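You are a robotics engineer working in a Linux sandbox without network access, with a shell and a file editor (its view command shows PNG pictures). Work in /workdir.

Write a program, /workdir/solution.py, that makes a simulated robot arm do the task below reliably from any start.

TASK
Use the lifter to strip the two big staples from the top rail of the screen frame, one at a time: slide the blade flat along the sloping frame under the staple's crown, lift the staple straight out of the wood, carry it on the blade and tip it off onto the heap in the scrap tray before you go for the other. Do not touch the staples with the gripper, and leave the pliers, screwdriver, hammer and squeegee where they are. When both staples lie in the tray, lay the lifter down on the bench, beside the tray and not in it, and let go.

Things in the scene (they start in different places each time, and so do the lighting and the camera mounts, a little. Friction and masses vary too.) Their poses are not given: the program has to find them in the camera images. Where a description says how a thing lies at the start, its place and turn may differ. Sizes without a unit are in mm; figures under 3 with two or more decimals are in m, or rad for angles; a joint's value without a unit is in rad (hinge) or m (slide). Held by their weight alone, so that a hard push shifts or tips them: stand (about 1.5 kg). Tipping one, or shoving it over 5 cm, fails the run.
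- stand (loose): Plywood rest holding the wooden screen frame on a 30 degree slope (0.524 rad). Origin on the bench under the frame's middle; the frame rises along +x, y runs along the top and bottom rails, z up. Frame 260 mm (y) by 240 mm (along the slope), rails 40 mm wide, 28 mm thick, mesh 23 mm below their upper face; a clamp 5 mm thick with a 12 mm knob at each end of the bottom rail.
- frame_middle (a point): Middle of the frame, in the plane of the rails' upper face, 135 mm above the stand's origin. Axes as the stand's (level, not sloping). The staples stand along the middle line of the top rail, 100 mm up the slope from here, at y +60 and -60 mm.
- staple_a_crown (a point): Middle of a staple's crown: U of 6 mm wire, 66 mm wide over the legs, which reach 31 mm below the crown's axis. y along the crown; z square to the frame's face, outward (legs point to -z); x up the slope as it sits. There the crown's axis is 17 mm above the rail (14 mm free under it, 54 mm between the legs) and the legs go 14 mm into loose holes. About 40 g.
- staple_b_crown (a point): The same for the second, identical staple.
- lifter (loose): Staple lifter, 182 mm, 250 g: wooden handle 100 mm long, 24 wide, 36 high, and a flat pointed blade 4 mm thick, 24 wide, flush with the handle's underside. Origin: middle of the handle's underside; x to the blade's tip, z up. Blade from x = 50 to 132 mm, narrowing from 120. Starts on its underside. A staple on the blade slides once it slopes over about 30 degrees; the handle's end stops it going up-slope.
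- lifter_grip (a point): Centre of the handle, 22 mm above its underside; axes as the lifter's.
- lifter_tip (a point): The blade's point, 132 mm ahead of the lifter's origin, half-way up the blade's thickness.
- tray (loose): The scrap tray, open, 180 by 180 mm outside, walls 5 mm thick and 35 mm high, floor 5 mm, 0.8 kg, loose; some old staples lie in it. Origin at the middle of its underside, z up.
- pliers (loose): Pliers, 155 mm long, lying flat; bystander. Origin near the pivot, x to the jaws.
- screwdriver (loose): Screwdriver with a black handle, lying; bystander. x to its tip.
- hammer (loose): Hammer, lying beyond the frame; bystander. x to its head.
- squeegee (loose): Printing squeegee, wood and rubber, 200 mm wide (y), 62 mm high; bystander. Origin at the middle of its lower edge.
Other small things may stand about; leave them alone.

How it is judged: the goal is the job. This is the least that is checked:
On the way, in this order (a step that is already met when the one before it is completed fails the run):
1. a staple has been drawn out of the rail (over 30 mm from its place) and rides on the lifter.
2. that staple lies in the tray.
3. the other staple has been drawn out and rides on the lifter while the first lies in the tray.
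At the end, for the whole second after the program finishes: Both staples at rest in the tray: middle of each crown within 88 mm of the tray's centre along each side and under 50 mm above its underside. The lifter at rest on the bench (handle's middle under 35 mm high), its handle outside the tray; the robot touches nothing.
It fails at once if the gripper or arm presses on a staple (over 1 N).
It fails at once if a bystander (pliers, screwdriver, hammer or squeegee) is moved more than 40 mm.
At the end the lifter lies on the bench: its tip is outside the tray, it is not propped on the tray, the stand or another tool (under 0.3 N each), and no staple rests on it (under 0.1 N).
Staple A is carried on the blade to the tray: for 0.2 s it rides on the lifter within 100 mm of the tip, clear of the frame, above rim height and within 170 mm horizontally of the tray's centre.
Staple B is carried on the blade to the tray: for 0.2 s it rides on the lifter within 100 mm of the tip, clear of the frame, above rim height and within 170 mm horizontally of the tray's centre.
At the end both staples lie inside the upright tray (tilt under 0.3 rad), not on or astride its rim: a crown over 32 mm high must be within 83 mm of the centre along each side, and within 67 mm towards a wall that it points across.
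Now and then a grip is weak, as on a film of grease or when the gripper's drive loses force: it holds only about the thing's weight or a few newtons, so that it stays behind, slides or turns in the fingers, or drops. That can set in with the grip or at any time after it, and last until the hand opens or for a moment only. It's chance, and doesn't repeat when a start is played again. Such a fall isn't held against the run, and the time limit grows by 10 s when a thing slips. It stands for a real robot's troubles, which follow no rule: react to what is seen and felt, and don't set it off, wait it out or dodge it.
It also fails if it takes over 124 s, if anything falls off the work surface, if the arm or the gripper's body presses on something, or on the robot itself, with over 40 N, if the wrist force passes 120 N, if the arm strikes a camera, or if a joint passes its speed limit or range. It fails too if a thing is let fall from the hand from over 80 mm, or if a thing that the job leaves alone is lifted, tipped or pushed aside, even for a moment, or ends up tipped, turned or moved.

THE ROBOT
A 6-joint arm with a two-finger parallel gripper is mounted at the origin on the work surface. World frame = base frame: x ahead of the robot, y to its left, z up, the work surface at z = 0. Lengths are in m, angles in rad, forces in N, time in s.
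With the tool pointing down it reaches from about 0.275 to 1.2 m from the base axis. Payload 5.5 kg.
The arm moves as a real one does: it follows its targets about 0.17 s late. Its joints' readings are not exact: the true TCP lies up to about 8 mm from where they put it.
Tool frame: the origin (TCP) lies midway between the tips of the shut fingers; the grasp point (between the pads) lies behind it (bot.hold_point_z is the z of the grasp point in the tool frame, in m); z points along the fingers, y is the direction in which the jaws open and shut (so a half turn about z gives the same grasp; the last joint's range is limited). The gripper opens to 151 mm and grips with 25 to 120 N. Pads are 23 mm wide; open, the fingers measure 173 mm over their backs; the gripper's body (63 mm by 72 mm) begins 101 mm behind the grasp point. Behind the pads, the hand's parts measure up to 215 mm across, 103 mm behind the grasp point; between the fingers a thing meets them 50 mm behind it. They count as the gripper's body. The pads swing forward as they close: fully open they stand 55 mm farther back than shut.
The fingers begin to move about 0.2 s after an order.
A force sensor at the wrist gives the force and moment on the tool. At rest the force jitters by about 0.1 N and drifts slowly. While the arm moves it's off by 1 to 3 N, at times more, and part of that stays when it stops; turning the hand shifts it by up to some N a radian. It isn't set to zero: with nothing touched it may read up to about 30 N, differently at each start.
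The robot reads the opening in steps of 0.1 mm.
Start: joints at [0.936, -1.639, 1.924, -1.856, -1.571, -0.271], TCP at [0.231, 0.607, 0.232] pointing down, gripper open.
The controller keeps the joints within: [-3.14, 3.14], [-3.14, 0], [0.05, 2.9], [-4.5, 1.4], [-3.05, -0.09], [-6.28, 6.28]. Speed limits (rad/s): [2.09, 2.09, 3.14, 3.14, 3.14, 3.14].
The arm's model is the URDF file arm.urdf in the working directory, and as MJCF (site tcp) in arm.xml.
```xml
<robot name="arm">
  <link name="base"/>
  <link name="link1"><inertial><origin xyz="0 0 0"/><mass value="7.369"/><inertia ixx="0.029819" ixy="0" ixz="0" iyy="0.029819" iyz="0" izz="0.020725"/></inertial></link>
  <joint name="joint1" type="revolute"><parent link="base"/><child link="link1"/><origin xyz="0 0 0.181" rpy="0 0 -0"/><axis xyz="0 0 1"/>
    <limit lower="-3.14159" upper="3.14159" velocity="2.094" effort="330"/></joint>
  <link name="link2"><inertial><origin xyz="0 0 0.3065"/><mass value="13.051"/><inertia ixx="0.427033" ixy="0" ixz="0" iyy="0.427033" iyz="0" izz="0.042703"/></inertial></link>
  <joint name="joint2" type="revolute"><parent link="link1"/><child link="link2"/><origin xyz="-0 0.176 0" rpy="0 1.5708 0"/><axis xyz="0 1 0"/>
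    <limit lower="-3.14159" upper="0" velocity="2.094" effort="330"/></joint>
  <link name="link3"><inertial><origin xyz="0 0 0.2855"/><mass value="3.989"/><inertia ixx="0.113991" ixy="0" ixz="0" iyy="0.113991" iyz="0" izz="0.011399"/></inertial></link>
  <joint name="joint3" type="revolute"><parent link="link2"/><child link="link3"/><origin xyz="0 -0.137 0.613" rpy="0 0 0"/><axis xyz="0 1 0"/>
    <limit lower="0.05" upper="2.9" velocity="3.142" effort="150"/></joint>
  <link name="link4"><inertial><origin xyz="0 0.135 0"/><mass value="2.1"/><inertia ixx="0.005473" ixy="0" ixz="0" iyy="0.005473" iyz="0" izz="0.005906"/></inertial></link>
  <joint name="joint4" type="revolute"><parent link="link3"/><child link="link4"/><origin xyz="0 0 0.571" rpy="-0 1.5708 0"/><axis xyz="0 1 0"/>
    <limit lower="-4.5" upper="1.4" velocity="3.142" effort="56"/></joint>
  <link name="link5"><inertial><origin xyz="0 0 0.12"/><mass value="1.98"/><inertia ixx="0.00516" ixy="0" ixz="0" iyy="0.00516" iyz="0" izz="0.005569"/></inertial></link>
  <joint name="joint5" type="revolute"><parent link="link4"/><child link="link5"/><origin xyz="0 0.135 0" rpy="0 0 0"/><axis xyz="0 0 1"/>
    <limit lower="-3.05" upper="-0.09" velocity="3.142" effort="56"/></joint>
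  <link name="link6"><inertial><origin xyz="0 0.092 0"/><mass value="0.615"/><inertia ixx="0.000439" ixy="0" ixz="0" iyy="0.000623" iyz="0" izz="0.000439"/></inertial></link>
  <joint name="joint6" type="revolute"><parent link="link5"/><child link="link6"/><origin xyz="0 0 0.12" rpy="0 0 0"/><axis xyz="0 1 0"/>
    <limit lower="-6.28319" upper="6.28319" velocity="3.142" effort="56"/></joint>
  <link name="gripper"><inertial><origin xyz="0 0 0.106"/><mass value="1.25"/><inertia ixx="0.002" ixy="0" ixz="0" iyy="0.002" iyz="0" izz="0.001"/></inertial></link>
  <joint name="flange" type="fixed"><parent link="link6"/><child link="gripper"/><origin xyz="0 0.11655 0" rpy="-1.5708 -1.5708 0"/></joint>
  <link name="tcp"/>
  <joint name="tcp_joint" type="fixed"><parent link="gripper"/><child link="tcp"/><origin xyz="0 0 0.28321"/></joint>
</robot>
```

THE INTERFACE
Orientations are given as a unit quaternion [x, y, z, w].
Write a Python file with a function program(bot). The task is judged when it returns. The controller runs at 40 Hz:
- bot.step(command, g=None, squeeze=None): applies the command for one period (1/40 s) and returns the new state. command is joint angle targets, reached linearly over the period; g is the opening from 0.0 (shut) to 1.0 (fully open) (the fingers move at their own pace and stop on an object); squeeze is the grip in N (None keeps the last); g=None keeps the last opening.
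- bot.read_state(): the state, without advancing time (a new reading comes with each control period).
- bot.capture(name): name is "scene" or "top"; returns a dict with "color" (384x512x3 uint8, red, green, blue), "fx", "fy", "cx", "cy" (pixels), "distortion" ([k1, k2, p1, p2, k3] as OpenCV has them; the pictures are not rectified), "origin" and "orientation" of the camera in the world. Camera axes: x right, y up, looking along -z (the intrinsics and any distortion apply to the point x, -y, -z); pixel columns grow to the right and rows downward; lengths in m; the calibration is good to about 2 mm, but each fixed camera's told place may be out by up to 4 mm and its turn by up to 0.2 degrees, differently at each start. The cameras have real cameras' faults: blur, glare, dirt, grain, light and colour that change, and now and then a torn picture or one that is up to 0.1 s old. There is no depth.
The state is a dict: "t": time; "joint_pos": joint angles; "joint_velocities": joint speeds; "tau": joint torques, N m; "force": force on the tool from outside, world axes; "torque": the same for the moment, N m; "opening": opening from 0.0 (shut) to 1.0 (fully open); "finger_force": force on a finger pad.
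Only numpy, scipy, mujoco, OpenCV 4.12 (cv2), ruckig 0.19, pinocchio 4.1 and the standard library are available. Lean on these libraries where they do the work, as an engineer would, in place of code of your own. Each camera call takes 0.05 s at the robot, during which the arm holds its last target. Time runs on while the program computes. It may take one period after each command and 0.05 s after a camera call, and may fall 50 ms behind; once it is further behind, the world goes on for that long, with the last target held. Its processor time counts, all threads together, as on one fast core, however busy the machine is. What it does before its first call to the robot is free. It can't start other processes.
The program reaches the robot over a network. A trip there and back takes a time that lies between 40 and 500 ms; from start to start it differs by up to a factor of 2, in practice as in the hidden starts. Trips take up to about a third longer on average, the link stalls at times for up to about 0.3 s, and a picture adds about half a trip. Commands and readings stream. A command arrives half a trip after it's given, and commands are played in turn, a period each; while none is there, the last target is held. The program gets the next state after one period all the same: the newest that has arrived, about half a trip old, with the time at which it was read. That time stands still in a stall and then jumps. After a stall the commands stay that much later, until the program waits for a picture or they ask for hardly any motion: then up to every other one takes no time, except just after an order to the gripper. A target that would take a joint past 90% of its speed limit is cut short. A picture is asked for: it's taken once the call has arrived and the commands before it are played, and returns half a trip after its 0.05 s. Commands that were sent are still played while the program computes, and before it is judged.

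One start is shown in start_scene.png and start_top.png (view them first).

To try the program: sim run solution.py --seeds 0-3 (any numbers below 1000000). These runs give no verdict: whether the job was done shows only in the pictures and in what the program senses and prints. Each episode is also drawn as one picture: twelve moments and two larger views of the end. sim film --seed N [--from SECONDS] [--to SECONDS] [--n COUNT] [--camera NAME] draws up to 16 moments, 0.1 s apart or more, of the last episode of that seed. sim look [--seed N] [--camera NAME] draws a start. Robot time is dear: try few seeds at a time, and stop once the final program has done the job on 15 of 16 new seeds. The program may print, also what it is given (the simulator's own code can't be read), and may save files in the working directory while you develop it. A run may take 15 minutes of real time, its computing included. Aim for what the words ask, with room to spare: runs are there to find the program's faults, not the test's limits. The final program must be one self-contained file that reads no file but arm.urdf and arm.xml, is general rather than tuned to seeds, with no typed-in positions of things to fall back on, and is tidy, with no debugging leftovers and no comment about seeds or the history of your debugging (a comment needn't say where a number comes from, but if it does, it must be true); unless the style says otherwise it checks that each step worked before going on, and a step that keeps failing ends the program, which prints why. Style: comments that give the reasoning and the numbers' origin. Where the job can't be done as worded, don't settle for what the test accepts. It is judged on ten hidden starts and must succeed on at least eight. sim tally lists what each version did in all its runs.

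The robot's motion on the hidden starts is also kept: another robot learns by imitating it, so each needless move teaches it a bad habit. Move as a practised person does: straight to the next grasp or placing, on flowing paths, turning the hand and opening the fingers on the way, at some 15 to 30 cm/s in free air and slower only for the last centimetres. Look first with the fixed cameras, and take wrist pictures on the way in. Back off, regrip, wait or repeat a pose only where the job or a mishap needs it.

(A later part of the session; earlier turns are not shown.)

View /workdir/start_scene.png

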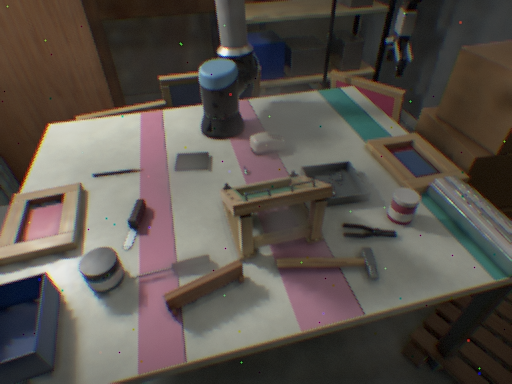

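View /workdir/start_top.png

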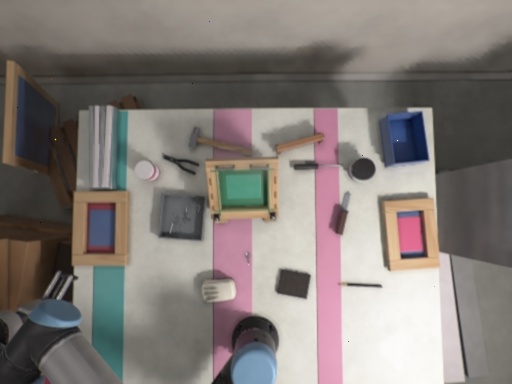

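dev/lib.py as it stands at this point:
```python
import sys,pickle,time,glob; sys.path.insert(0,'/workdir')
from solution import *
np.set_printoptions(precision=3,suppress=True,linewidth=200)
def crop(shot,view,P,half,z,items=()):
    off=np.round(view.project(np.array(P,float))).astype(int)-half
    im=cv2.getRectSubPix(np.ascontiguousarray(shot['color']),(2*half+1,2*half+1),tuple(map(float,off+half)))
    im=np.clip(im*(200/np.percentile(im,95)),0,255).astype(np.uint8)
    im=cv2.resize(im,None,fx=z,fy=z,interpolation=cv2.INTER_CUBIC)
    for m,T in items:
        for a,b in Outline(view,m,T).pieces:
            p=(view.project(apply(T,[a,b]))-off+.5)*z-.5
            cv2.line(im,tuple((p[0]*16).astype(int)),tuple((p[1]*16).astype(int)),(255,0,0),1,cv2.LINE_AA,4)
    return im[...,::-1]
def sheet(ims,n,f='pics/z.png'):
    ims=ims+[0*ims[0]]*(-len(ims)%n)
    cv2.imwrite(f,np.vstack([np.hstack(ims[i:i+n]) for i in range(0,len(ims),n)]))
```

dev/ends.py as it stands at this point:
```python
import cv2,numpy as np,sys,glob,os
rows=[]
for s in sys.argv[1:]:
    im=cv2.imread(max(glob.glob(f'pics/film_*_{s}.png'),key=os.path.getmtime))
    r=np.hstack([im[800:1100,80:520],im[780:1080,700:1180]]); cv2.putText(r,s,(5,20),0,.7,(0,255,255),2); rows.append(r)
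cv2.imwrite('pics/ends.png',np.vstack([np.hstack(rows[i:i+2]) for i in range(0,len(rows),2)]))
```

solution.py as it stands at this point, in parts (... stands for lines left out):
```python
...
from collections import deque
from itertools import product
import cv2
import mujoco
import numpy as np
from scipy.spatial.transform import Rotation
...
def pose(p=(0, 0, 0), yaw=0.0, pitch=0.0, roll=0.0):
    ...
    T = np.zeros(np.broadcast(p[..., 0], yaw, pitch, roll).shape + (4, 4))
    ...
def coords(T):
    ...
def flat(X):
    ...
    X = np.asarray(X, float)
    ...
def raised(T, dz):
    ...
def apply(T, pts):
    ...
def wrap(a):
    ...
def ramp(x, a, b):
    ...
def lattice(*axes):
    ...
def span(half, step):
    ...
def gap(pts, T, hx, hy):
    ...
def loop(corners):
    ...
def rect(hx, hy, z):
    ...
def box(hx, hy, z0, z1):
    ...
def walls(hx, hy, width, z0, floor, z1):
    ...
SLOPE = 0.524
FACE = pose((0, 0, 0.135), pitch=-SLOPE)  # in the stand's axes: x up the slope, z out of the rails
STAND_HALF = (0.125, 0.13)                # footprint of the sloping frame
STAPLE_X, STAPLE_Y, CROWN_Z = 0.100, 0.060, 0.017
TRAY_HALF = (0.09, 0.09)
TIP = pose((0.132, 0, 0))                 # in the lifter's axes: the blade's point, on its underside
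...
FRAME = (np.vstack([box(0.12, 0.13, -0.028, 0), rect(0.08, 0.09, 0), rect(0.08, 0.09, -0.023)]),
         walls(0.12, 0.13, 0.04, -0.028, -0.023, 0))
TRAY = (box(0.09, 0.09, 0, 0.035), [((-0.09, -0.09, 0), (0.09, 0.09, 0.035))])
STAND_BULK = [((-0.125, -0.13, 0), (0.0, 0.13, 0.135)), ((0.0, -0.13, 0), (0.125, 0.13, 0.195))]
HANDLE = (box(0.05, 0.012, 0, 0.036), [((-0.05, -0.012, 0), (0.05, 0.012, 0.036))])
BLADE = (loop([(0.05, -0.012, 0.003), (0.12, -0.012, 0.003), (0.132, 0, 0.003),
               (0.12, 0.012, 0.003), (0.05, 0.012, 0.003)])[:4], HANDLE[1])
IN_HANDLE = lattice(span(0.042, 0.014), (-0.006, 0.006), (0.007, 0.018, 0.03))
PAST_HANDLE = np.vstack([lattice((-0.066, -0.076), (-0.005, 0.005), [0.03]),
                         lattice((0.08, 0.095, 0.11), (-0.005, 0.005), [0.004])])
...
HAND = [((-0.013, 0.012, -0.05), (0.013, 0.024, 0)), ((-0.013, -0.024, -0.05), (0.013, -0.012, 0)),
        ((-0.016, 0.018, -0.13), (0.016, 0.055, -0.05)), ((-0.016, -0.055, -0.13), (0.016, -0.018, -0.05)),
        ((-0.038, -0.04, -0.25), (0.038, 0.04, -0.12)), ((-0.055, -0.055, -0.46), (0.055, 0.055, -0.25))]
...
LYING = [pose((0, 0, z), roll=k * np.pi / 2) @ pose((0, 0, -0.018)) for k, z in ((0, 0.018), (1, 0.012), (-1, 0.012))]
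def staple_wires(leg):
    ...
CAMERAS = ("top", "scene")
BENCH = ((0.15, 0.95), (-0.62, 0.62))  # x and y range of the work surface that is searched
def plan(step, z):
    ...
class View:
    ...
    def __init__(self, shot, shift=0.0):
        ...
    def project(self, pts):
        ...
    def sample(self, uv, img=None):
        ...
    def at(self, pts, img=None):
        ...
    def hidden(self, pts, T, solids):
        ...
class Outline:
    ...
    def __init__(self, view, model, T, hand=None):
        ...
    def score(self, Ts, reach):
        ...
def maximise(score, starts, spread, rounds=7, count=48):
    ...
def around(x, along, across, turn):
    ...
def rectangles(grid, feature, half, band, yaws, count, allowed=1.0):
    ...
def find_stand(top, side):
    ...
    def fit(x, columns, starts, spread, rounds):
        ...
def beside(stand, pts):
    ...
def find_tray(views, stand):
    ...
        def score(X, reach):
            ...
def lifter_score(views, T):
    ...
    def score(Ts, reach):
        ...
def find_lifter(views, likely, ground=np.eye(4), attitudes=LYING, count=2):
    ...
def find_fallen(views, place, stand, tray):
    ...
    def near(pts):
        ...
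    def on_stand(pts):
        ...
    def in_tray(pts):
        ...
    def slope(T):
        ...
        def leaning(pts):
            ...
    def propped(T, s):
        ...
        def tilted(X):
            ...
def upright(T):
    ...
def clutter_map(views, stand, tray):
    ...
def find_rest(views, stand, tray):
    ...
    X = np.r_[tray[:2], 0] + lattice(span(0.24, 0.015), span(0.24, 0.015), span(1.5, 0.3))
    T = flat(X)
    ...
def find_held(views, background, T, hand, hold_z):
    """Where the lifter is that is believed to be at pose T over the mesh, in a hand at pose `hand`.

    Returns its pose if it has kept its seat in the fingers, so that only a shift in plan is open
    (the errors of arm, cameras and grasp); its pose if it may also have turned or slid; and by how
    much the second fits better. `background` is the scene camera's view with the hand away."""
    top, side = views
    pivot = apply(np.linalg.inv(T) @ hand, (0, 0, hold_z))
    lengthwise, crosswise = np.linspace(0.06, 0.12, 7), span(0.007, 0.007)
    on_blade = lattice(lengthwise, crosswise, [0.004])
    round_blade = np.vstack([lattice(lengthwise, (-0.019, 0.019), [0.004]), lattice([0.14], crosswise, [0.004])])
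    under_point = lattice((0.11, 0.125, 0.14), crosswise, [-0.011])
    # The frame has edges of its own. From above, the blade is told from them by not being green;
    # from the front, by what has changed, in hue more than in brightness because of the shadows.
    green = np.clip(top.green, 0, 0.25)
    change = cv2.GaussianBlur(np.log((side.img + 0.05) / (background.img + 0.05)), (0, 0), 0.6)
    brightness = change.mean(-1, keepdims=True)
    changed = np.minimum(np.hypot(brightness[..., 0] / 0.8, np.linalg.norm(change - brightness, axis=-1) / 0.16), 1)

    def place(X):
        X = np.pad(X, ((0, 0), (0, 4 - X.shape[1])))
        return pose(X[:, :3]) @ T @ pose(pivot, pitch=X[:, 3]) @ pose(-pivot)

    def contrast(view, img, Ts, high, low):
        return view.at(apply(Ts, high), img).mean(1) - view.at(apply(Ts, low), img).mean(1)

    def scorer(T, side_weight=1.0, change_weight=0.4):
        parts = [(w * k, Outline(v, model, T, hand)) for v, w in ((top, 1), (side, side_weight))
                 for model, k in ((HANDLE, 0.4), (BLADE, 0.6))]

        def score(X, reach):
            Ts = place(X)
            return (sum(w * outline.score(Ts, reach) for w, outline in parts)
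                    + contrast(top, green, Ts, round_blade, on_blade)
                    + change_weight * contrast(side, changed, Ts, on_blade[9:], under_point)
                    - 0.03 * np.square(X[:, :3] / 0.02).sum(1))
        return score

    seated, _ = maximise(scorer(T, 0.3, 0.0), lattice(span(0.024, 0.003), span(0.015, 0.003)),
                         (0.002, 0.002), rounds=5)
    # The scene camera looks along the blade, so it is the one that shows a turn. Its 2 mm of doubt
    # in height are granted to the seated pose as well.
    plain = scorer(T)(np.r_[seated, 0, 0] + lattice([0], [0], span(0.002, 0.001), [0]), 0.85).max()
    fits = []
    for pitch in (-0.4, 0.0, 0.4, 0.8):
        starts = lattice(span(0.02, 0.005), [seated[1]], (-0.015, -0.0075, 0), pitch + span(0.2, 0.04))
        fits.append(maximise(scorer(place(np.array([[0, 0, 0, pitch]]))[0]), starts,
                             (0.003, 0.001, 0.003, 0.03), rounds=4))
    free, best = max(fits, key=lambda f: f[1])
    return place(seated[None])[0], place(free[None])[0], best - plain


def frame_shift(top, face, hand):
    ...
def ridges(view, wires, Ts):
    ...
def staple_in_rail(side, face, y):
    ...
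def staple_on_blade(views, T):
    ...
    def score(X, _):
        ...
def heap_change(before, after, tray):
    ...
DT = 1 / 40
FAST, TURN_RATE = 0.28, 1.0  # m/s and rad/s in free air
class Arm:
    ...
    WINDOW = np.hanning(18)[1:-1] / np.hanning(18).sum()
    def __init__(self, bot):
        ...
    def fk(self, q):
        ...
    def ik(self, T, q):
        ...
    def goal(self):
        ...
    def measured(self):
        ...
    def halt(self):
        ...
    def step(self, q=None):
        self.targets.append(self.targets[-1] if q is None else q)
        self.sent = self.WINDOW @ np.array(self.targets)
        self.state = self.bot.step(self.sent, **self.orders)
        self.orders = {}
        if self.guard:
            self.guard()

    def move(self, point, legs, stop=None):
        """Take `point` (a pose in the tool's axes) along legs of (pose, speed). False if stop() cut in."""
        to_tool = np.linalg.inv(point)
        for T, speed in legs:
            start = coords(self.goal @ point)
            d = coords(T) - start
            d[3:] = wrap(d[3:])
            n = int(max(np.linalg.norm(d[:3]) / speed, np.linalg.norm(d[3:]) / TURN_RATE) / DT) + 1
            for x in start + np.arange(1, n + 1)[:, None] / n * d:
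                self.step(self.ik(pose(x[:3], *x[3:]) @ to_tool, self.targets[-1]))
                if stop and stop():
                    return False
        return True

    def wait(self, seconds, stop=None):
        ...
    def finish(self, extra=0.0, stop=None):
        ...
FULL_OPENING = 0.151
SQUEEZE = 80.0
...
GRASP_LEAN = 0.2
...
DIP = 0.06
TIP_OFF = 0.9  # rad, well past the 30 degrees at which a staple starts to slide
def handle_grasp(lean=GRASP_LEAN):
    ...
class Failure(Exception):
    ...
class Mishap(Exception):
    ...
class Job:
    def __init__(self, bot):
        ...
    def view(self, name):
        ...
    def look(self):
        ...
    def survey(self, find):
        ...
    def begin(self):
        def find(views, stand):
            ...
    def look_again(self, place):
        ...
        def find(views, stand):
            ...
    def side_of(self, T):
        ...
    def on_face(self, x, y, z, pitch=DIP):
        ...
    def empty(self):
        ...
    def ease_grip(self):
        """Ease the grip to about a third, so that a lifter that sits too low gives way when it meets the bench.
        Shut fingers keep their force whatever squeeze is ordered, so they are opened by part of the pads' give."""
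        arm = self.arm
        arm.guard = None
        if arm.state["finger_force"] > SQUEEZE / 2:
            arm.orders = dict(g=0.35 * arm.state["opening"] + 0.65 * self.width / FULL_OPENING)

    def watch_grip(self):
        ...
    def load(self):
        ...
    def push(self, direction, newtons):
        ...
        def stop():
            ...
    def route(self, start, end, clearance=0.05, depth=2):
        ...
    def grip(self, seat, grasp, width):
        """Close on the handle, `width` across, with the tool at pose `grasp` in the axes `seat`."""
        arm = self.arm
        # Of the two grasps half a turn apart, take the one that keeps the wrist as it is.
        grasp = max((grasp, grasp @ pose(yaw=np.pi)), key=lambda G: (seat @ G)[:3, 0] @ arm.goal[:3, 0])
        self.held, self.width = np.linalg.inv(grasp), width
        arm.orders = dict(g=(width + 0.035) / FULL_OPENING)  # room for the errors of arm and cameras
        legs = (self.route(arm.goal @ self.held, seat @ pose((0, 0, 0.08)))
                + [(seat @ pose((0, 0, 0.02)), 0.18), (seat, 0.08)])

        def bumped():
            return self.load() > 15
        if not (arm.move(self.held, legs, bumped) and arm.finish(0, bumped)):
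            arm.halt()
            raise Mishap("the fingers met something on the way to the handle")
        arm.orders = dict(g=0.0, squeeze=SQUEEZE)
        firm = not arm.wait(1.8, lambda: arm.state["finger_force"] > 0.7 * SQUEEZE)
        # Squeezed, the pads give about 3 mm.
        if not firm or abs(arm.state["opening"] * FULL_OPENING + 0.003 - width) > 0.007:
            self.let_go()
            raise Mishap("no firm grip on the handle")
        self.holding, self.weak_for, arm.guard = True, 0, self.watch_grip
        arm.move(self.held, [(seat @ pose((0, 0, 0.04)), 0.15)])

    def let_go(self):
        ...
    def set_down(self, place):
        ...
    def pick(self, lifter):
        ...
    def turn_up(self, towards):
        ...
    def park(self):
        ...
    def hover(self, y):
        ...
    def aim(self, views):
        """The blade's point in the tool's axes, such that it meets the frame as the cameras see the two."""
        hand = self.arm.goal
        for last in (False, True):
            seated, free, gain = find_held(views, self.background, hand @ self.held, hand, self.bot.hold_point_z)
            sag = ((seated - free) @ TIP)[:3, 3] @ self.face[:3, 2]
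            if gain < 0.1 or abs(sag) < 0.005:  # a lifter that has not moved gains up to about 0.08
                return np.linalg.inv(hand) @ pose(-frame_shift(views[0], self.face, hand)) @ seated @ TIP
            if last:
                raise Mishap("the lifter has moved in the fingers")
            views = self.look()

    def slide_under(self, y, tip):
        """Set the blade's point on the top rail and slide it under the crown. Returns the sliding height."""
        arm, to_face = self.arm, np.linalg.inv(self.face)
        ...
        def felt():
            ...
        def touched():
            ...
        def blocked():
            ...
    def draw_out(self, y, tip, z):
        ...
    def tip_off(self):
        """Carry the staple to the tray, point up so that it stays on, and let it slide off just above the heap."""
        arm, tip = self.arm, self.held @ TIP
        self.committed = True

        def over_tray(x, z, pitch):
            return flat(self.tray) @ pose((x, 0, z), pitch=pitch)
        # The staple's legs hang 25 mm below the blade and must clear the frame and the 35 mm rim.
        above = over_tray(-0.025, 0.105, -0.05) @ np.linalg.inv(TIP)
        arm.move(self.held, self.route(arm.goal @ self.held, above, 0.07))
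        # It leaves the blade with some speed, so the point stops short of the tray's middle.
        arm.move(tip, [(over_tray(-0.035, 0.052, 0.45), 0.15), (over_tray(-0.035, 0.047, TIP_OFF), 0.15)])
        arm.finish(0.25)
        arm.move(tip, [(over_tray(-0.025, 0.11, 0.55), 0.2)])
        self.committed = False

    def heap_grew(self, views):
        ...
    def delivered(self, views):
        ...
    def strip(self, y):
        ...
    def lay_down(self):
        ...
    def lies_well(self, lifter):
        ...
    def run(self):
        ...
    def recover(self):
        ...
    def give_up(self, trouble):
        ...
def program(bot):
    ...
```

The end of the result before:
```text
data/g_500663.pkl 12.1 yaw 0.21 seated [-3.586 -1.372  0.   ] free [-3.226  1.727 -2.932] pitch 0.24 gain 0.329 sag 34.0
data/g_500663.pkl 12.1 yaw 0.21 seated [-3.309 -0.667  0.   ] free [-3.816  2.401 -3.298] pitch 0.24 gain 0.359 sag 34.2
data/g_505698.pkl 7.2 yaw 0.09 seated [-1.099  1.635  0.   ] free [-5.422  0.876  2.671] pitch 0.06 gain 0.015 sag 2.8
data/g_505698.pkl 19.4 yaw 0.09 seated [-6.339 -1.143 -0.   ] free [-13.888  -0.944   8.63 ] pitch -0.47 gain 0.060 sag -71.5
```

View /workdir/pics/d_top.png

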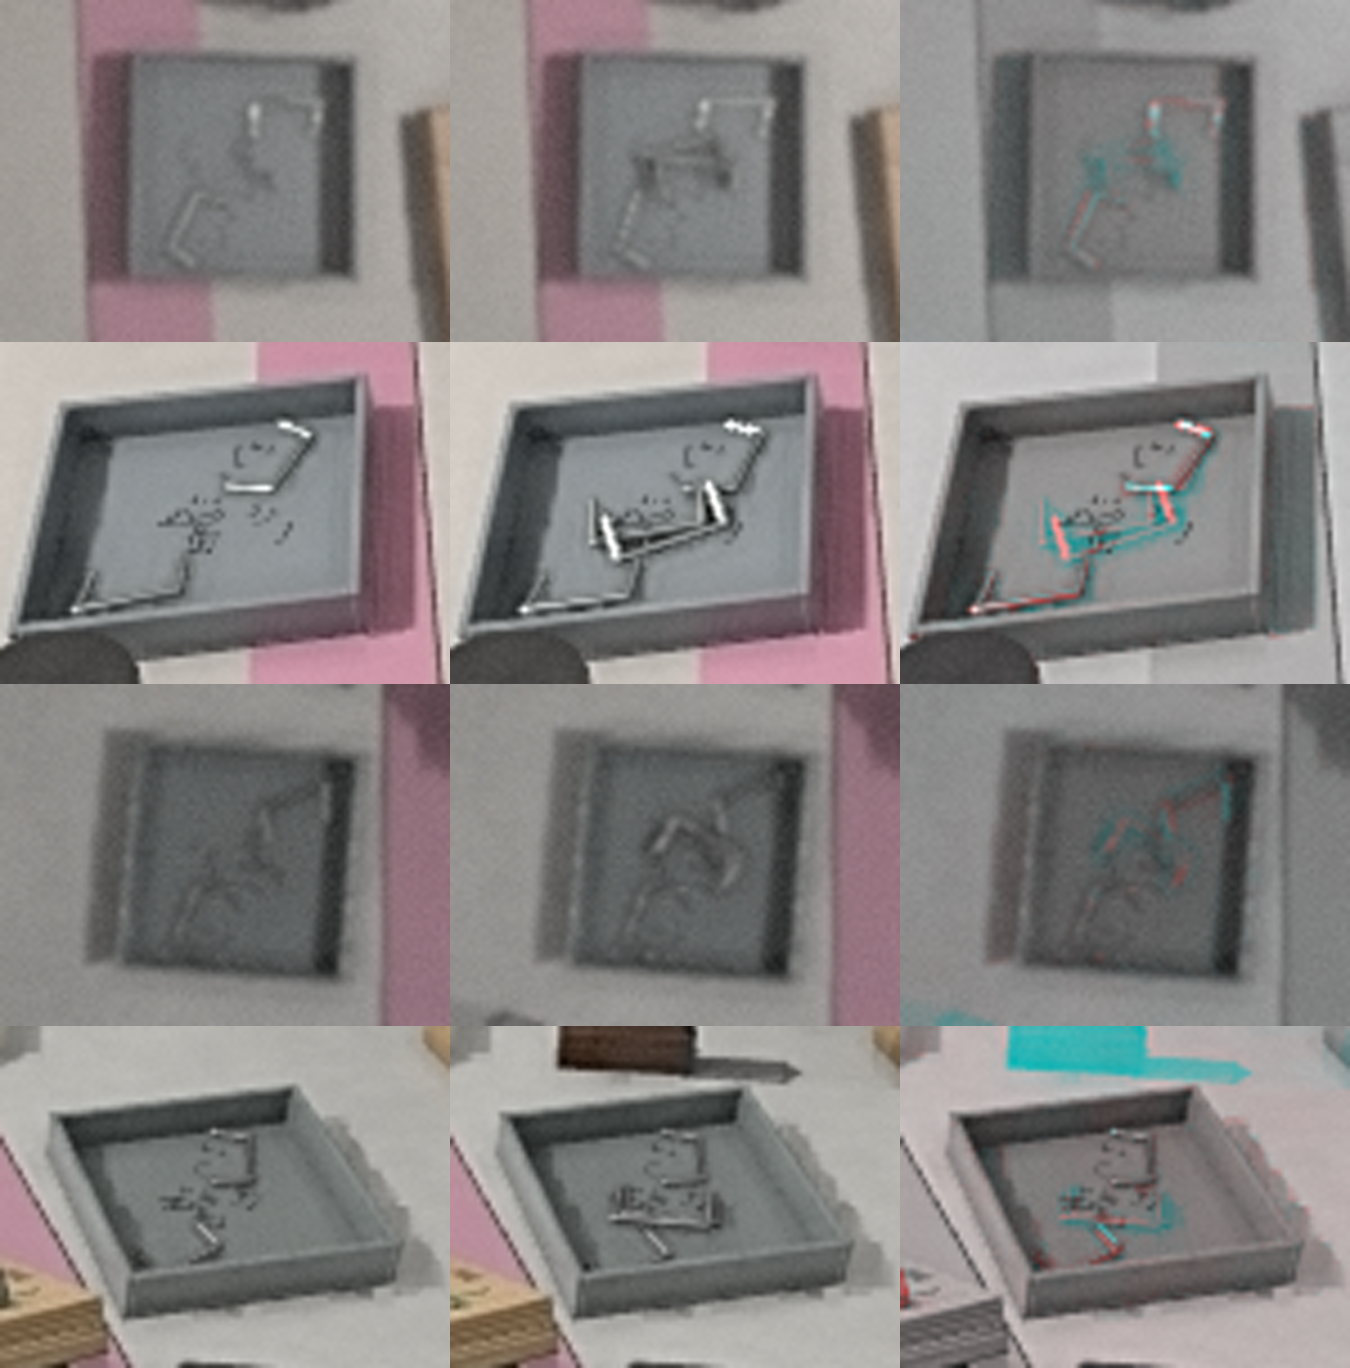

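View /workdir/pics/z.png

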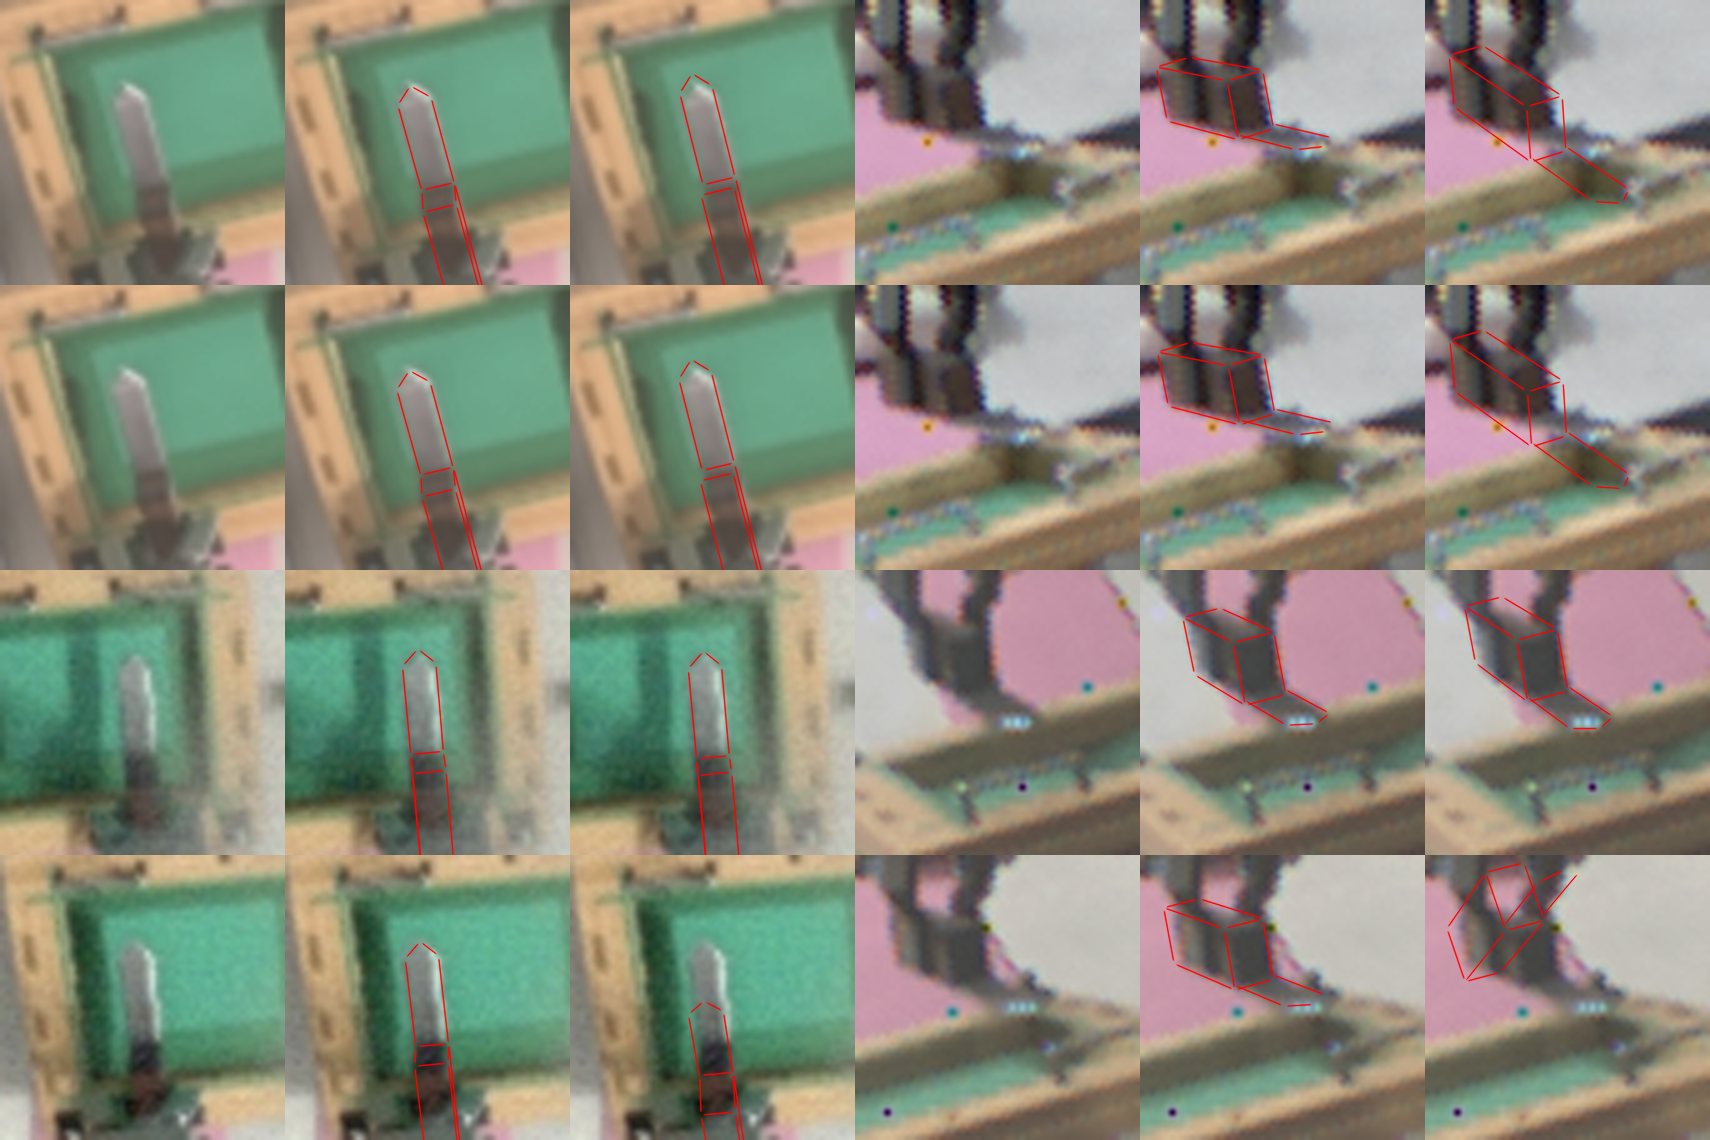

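```bash
cd /workdir && cat > dev/t18.py <<'E'
from lib import *
rows=[]
for f in sorted(glob.glob('data/[abcfg]_*.pkl')):
    r=pickle.load(open(f,'rb')); S=r['shots']; sh=r['shifts']
    if f[5] in 'a': continue
    bg=View(S[1]['shot'],sh[1])
    for i,s in enumerate(S):
        names=[n for n,_ in s['stack']]
        if s['name']=='top' and ('hover' in names or 'aim' in names):
            V=[View(S[i+k]['shot'],sh[k]) for k in (0,1)]; T0=s['tcp']@s['held']; hand=s['tcp']
            side=V[1]
            change=cv2.GaussianBlur(np.log((side.img+.05)/(bg.img+.05)),(0,0),.6); br=change.mean(-1,keepdims=True)
            hue=np.linalg.norm(change-br,axis=-1)
            changed=np.minimum(np.hypot(br[...,0]/.8,hue/.16),1)
            piv=apply(np.linalg.inv(T0)@hand,(0,0,-.012))
            for dp in (0,-.1,-.2,-.4,.15,.3):
                T=T0@pose(piv,pitch=dp)@pose(-piv)
                seated,free,gain=find_held(V,bg,T,hand,-.012)
                sag=((seated-free)@TIP)[:3,3]@r['face'][:3,2]
                pts=lattice(np.linspace(.085,.12,6),span(.006,.006),[.003])
                occ=lambda P,img:max(side.at(apply(raised(P,dz),pts),img).mean() for dz in (-.002,0,.002))
                hs=lambda P:Outline(side,HANDLE,P,hand).score(raised(P,0)[None],.85)[0]
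                rows.append([dp,gain,sag*1e3,coords(free)[4]-coords(T)[4],occ(seated,changed),occ(free,changed),occ(seated,hue),occ(free,hue),hs(seated),hs(free)])
                if dp==0: print(f[5:-4],np.array(rows[-1][1:]))
np.save('data/held.npy',rows)
R=np.array(rows)
for dp in (0,-.1,-.2,-.4,.15,.3):
    A=R[R[:,0]==dp]; print(dp,len(A)); print(np.percentile(A[:,1:],[0,10,50,90,100],axis=0))
E
python dev/t18.py
```

```text
b_487210 [-0.001  1.872  0.004  0.97   0.97   0.151  0.147  0.54   0.546]
b_487210 [0.002 2.415 0.001 0.992 0.994 0.158 0.158 0.584 0.592]
b_497972 [0.06  6.218 0.084 0.909 0.926 0.1   0.136 0.681 0.629]
b_497972 [0.044 6.411 0.105 0.984 0.979 0.238 0.225 0.598 0.619]
b_520869 [0.052 6.58  0.069 0.928 0.946 0.144 0.15  0.578 0.569]
b_520869 [ 0.04   0.803 -0.022  0.789  0.833  0.052  0.057  0.549  0.577]
b_526877 [ 0.007  0.459 -0.009  0.839  0.841  0.106  0.106  0.505  0.486]
b_526877 [ 0.006 -1.715 -0.015  0.948  0.951  0.152  0.153  0.51   0.485]
c_495193 [0.028 3.165 0.058 0.731 0.753 0.081 0.083 0.51  0.503]
c_495193 [0.029 4.539 0.037 0.97  0.975 0.155 0.162 0.575 0.559]
c_508973 [ 0.002 -0.098 -0.025  0.995  0.995  0.162  0.161  0.553  0.544]
c_508973 [ 0.01   0.013 -0.022  0.979  0.985  0.16   0.166  0.578  0.578]
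c_509514 [ 0.003 -1.815 -0.029  0.956  0.975  0.163  0.169  0.523  0.537]
c_509514 [ 0.018 -5.037 -0.022  0.693  0.808  0.046  0.04   0.544  0.543]
c_520321 [  0.052 -60.392  -0.375   0.948   0.947   0.163   0.257   0.519   0.429]
c_520321 [ 0.028 -4.366 -0.082  0.907  0.894  0.117  0.08   0.647  0.587]
c_521450 [ 0.    -1.086 -0.017  0.947  0.981  0.055  0.06   0.561  0.565]
c_521450 [ 0.002 -1.107 -0.003  0.957  0.966  0.128  0.128  0.574  0.574]
c_523189 [ 0.03  -1.005 -0.033  0.982  0.994  0.058  0.058  0.543  0.553]
c_523189 [ 0.01  -2.247 -0.067  0.969  0.971  0.175  0.164  0.543  0.49 ]
c_528035 [ 0.06  10.403  0.139  0.777  0.863  0.115  0.125  0.518  0.462]
c_528035 [0.067 6.554 0.035 0.931 0.954 0.141 0.186 0.511 0.581]
f_510121 [ 0.007  2.51  -0.     0.95   0.962  0.135  0.137  0.533  0.525]
f_510121 [ 0.016 -0.021 -0.039  0.996  0.999  0.125  0.124  0.554  0.547]
g_500663 [ 0.332 34.06   0.235  0.512  0.853  0.066  0.07   0.491  0.378]
g_500663 [ 0.362 34.237  0.242  0.499  0.874  0.064  0.073  0.484  0.38 ]
g_505698 [0.015 2.826 0.056 0.973 0.976 0.198 0.197 0.545 0.534]
g_505698 [  0.06  -71.514  -0.468   0.917   0.88    0.161   0.074   0.46    0.368]
0 28
[[ -0.001 -71.514  -0.468   0.499   0.753   0.046   0.04    0.46    0.368]
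 [  0.002  -4.567  -0.072   0.72    0.839   0.057   0.06    0.501   0.414]
 [  0.023   0.631  -0.006   0.948   0.958   0.138   0.136   0.544   0.545]
 [  0.062   7.727   0.115   0.986   0.994   0.167   0.189   0.588   0.589]
 [  0.362  34.237   0.242   0.996   0.999   0.238   0.257   0.681   0.629]]
-0.1 28
[[ 0.072  6.446 -0.008  0.38   0.75   0.05   0.04   0.436  0.386]
 [ 0.156  8.686  0.068  0.492  0.838  0.058  0.06   0.442  0.433]
 [ 0.291 14.155  0.103  0.78   0.961  0.105  0.143  0.507  0.54 ]
 [ 0.472 28.569  0.246  0.974  0.993  0.151  0.192  0.572  0.587]
 [ 0.702 48.012  0.359  1.     0.998  0.185  0.227  0.683  0.619]]
-0.2 28
[[ 0.163 16.264  0.033  0.142  0.752  0.019  0.034  0.39   0.419]
 [ 0.307 18.454  0.131  0.257  0.841  0.038  0.059  0.408  0.45 ]
 [ 0.452 24.879  0.201  0.57   0.957  0.096  0.142  0.479  0.541]
 [ 0.633 36.487  0.353  0.943  0.993  0.162  0.192  0.528  0.587]
 [ 0.83  57.359  0.519  1.     0.997  0.196  0.229  0.646  0.617]]
-0.4 28
[[  0.252 -27.189  -0.061   0.043   0.755   0.007   0.04    0.326   0.378]
 [  0.277  37.505   0.34    0.086   0.839   0.013   0.059   0.35    0.42 ]
 [  0.424  45.141   0.39    0.533   0.963   0.098   0.138   0.427   0.546]
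 [  0.532  66.698   0.537   1.      0.994   0.191   0.187   0.53    0.582]
 [  0.589  83.169   0.699   1.      0.999   0.249   0.23    0.612   0.621]]
0.15 28
[[  0.015 -21.502  -0.316   0.378   0.751   0.037   0.037   0.429   0.376]
 [  0.069 -17.99   -0.201   0.454   0.839   0.042   0.06    0.454   0.454]
 [  0.188 -13.909  -0.151   0.635   0.957   0.103   0.142   0.522   0.544]
 [  0.334   3.83   -0.005   0.941   0.994   0.171   0.193   0.566   0.584]
 [  0.384  23.313   0.11    0.96    0.995   0.18    0.228   0.607   0.629]]
0.3 28
[[  0.012 -40.085  -0.359   0.084   0.754   0.012   0.041   0.37    0.378]
 [  0.048 -36.19   -0.332   0.091   0.819   0.014   0.058   0.403   0.447]
 [  0.424 -30.766  -0.285   0.194   0.955   0.028   0.137   0.495   0.546]
 [  0.55  -14.296  -0.154   0.604   0.993   0.061   0.193   0.53    0.584]
 [  0.606   1.547  -0.037   0.896   0.998   0.185   0.229   0.567   0.622]]
```

```bash
cd /workdir && python - <<'E'
import numpy as np
R=np.load('data/held.npy'); dp,g,sag=R[:,0],R[:,1],R[:,2]; dh=R[:,9]-R[:,8]
for name,al in [('now',(g>.1)&(abs(sag)>5))]+[('gate%.2f'%t,(g>.1)&(abs(sag)>5)&(dh>-t)) for t in (.03,.05,.07)]+[('k%g'%k,(g+k*np.minimum(dh,0)>.1)&(abs(sag)>5)) for k in (1,2,3)]:
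    print(name,{d:int(al[dp==d].sum()) for d in (0,-.1,-.2,-.4,.15,.3)})
E
```

```text
now {0: 2, -0.1: 26, -0.2: 28, -0.4: 28, 0.15: 22, 0.3: 24}
gate0.03 {0: 0, -0.1: 22, -0.2: 27, -0.4: 27, 0.15: 18, 0.3: 24}
gate0.05 {0: 0, -0.1: 22, -0.2: 27, -0.4: 27, 0.15: 19, 0.3: 24}
gate0.07 {0: 0, -0.1: 26, -0.2: 28, -0.4: 28, 0.15: 19, 0.3: 24}
k1 {0: 2, -0.1: 26, -0.2: 28, -0.4: 28, 0.15: 19, 0.3: 24}
k2 {0: 2, -0.1: 25, -0.2: 28, -0.4: 28, 0.15: 19, 0.3: 24}
k3 {0: 0, -0.1: 25, -0.2: 28, -0.4: 28, 0.15: 19, 0.3: 24}
```

```bash
cd /workdir && python - <<'E'
s=open('solution.py').read()
def r(a,b):
    global s
    assert s.count(a)==1,a
    s=s.replace(a,b)
r('''    return place(seated[None])[0], place(free[None])[0], best - plain
''','''    seated, free = place(seated[None])[0], place(free[None])[0]
    # A shadow in the frame can pass for a turned blade, but then the handle fits clearly worse than before.
    handle = [Outline(side, HANDLE, P, hand).score(P[None], 0.85)[0] for P in (seated, free)]
    return seated, free, (best - plain) * (handle[1] > handle[0] - 0.07)
''')
r('''        hand = self.arm.goal
        for last in (False, True):
            seated, free, gain = find_held(''','''        arm = self.arm
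        for last in (False, True):
            hand = arm.goal
            seated, free, gain = find_held(''')
r('''                raise Mishap("the lifter has moved in the fingers")
            views = self.look()
''','''                raise Mishap("the lifter has moved in the fingers")
            # A regrip is dear, so get a second opinion a little higher up, against another background.
            arm.move(self.held, [(raised(hand @ self.held, 0.025), 0.15)])
            arm.finish(0.15)
            views = self.look()
''')
open('solution.py','w').write(s)
E
cat > dev/t19.py <<'E'
from lib import *
ax=span(.09,.001); ims=[];acc=[]
for f in sorted(glob.glob('data/[bcfg]_*.pkl')):
    r=pickle.load(open(f,'rb')); S=r['shots']
    if not any('lay_down' in str(s['stack']) for s in S): continue
    sides=[s for s in S if s['name']=='scene']
    fl=apply(flat(r['tray']),lattice(ax,ax,[.009]).reshape(len(ax),len(ax),3))
    o=[]
    for s in (sides[0],sides[-1]):
        g=np.log(View(s['shot'],r['shifts'][1]).at(fl).mean(-1)+.05); g=g-cv2.medianBlur(np.clip(128+80*g,0,255).astype(np.uint8),31)/80+1.6; o.append(g[::-1,::-1])
    acc.append(np.abs(o)); ims+=[np.dstack([np.clip(128+300*g,0,255).astype(np.uint8)]*3) for g in o]; print(r['tray'])
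m=np.mean(acc,0); ims+=[np.dstack([np.clip(1200*g,0,255).astype(np.uint8)]*3) for g in m]
sheet(ims,8)
E
python dev/t19.py
```

View /workdir/pics/z.png

```text
[0.455 0.363 0.171]
[ 0.381 -0.353  0.081]
[0.38  0.356 0.069]
[ 0.402 -0.318 -0.1  ]
[ 0.494  0.348 -0.138]
[0.475 0.379 0.109]
[0.417 0.354 0.378]
[ 0.485  0.323 -0.013]
[ 0.421 -0.359 -0.187]
[ 0.429 -0.286 -0.101]
[ 0.497  0.313 -0.237]
[ 0.441  0.316 -0.396]
[ 0.427 -0.302 -0.04 ]
```

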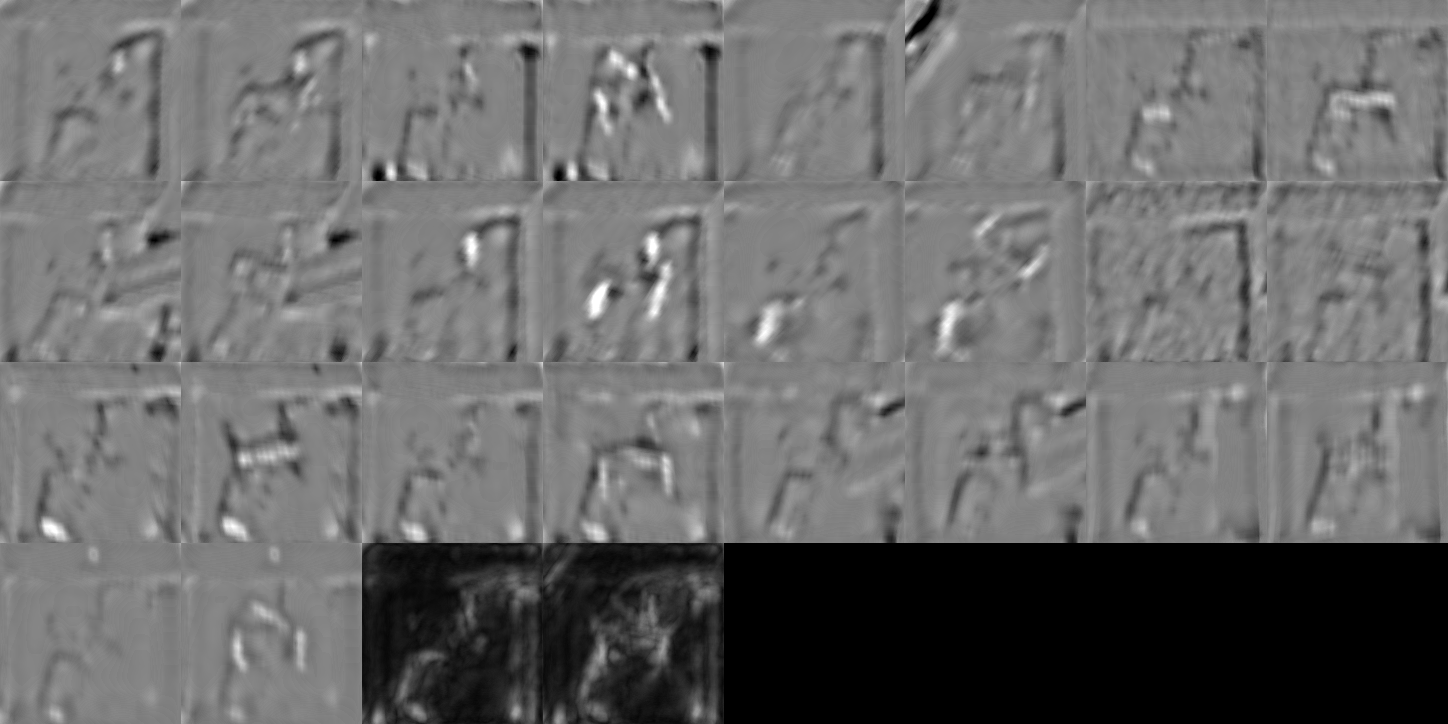

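```bash
cd /workdir && python - <<'E'
s=open('solution.py').read()
def r(a,b):
    global s
    assert s.count(a)==1,a
    s=s.replace(a,b)
r("def move(self, point, legs, stop=None):","def move(self, point, legs, stop=None, turn_rate=TURN_RATE):")
r("np.linalg.norm(d[3:]) / TURN_RATE)","np.linalg.norm(d[3:]) / turn_rate)")
r('''        # It leaves the blade with some speed, so the point stops short of the tray's middle.
        arm.move(tip, [(over_tray(-0.035, 0.052, 0.45), 0.15), (over_tray(-0.035, 0.047, TIP_OFF), 0.15)])
        arm.finish(0.25)
''','''        # It leaves the blade with some speed, so the point stops short of the tray's middle. Tipping slowly
        # through the angles at which it slides keeps that speed down, and the old staples in their places.
        arm.move(tip, [(over_tray(-0.035, 0.05, 0.45), 0.15)])
        arm.move(tip, [(over_tray(-0.035, 0.045, TIP_OFF), 0.15)], turn_rate=0.35)
        arm.finish()
''')
s=s.replace("keeps that speed down, and the old staples in their places.","keeps that speed down, so that it hardly stirs the heap.")
open('solution.py','w').write(s)
E
for s in 122 125 118; do sim run solution.py --seeds $s | grep -v -E "drawn|^1 run|printed"; sim tally | tail -1 | sed 's/.*peak wrist/   tally: peak wrist/'; done; python dev/ends.py 122 125 118 118
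```

View /workdir/pics/ends.png

```text
seed 122: ran (39.69 s, 0.93 s of it while the program computed)
  peaks (forces smoothed over 0.04 s; joint_speed as a share of its limit): {'wrist_N': 18.56, 'joint_speed': 0.44}
    Both staples are in the tray and the lifter lies beside it.
   tally: peak wrist force 19 N, highest fall 15 mm, largest shift of a thing to be left alone 0 mm
seed 125: ran (41.86 s, 2.42 s of it while the program computed)
  peaks (forces smoothed over 0.04 s; joint_speed as a share of its limit): {'wrist_N': 19.53, 'joint_speed': 0.41}
    Both staples are in the tray and the lifter lies beside it.
   tally: peak wrist force 20 N, highest fall 17 mm, largest shift of a thing to be left alone 1 mm
seed 118: ran (47.6 s, 3.08 s of it while the program computed)
  peaks (forces smoothed over 0.04 s; joint_speed as a share of its limit): {'wrist_N': 20.41, 'joint_speed': 0.37}
    5.3 s: the grip went weak
    Both staples are in the tray and the lifter lies beside it.
   tally: peak wrist force 20 N, highest fall 17 mm, largest shift of a thing to be left alone 1 mm
```

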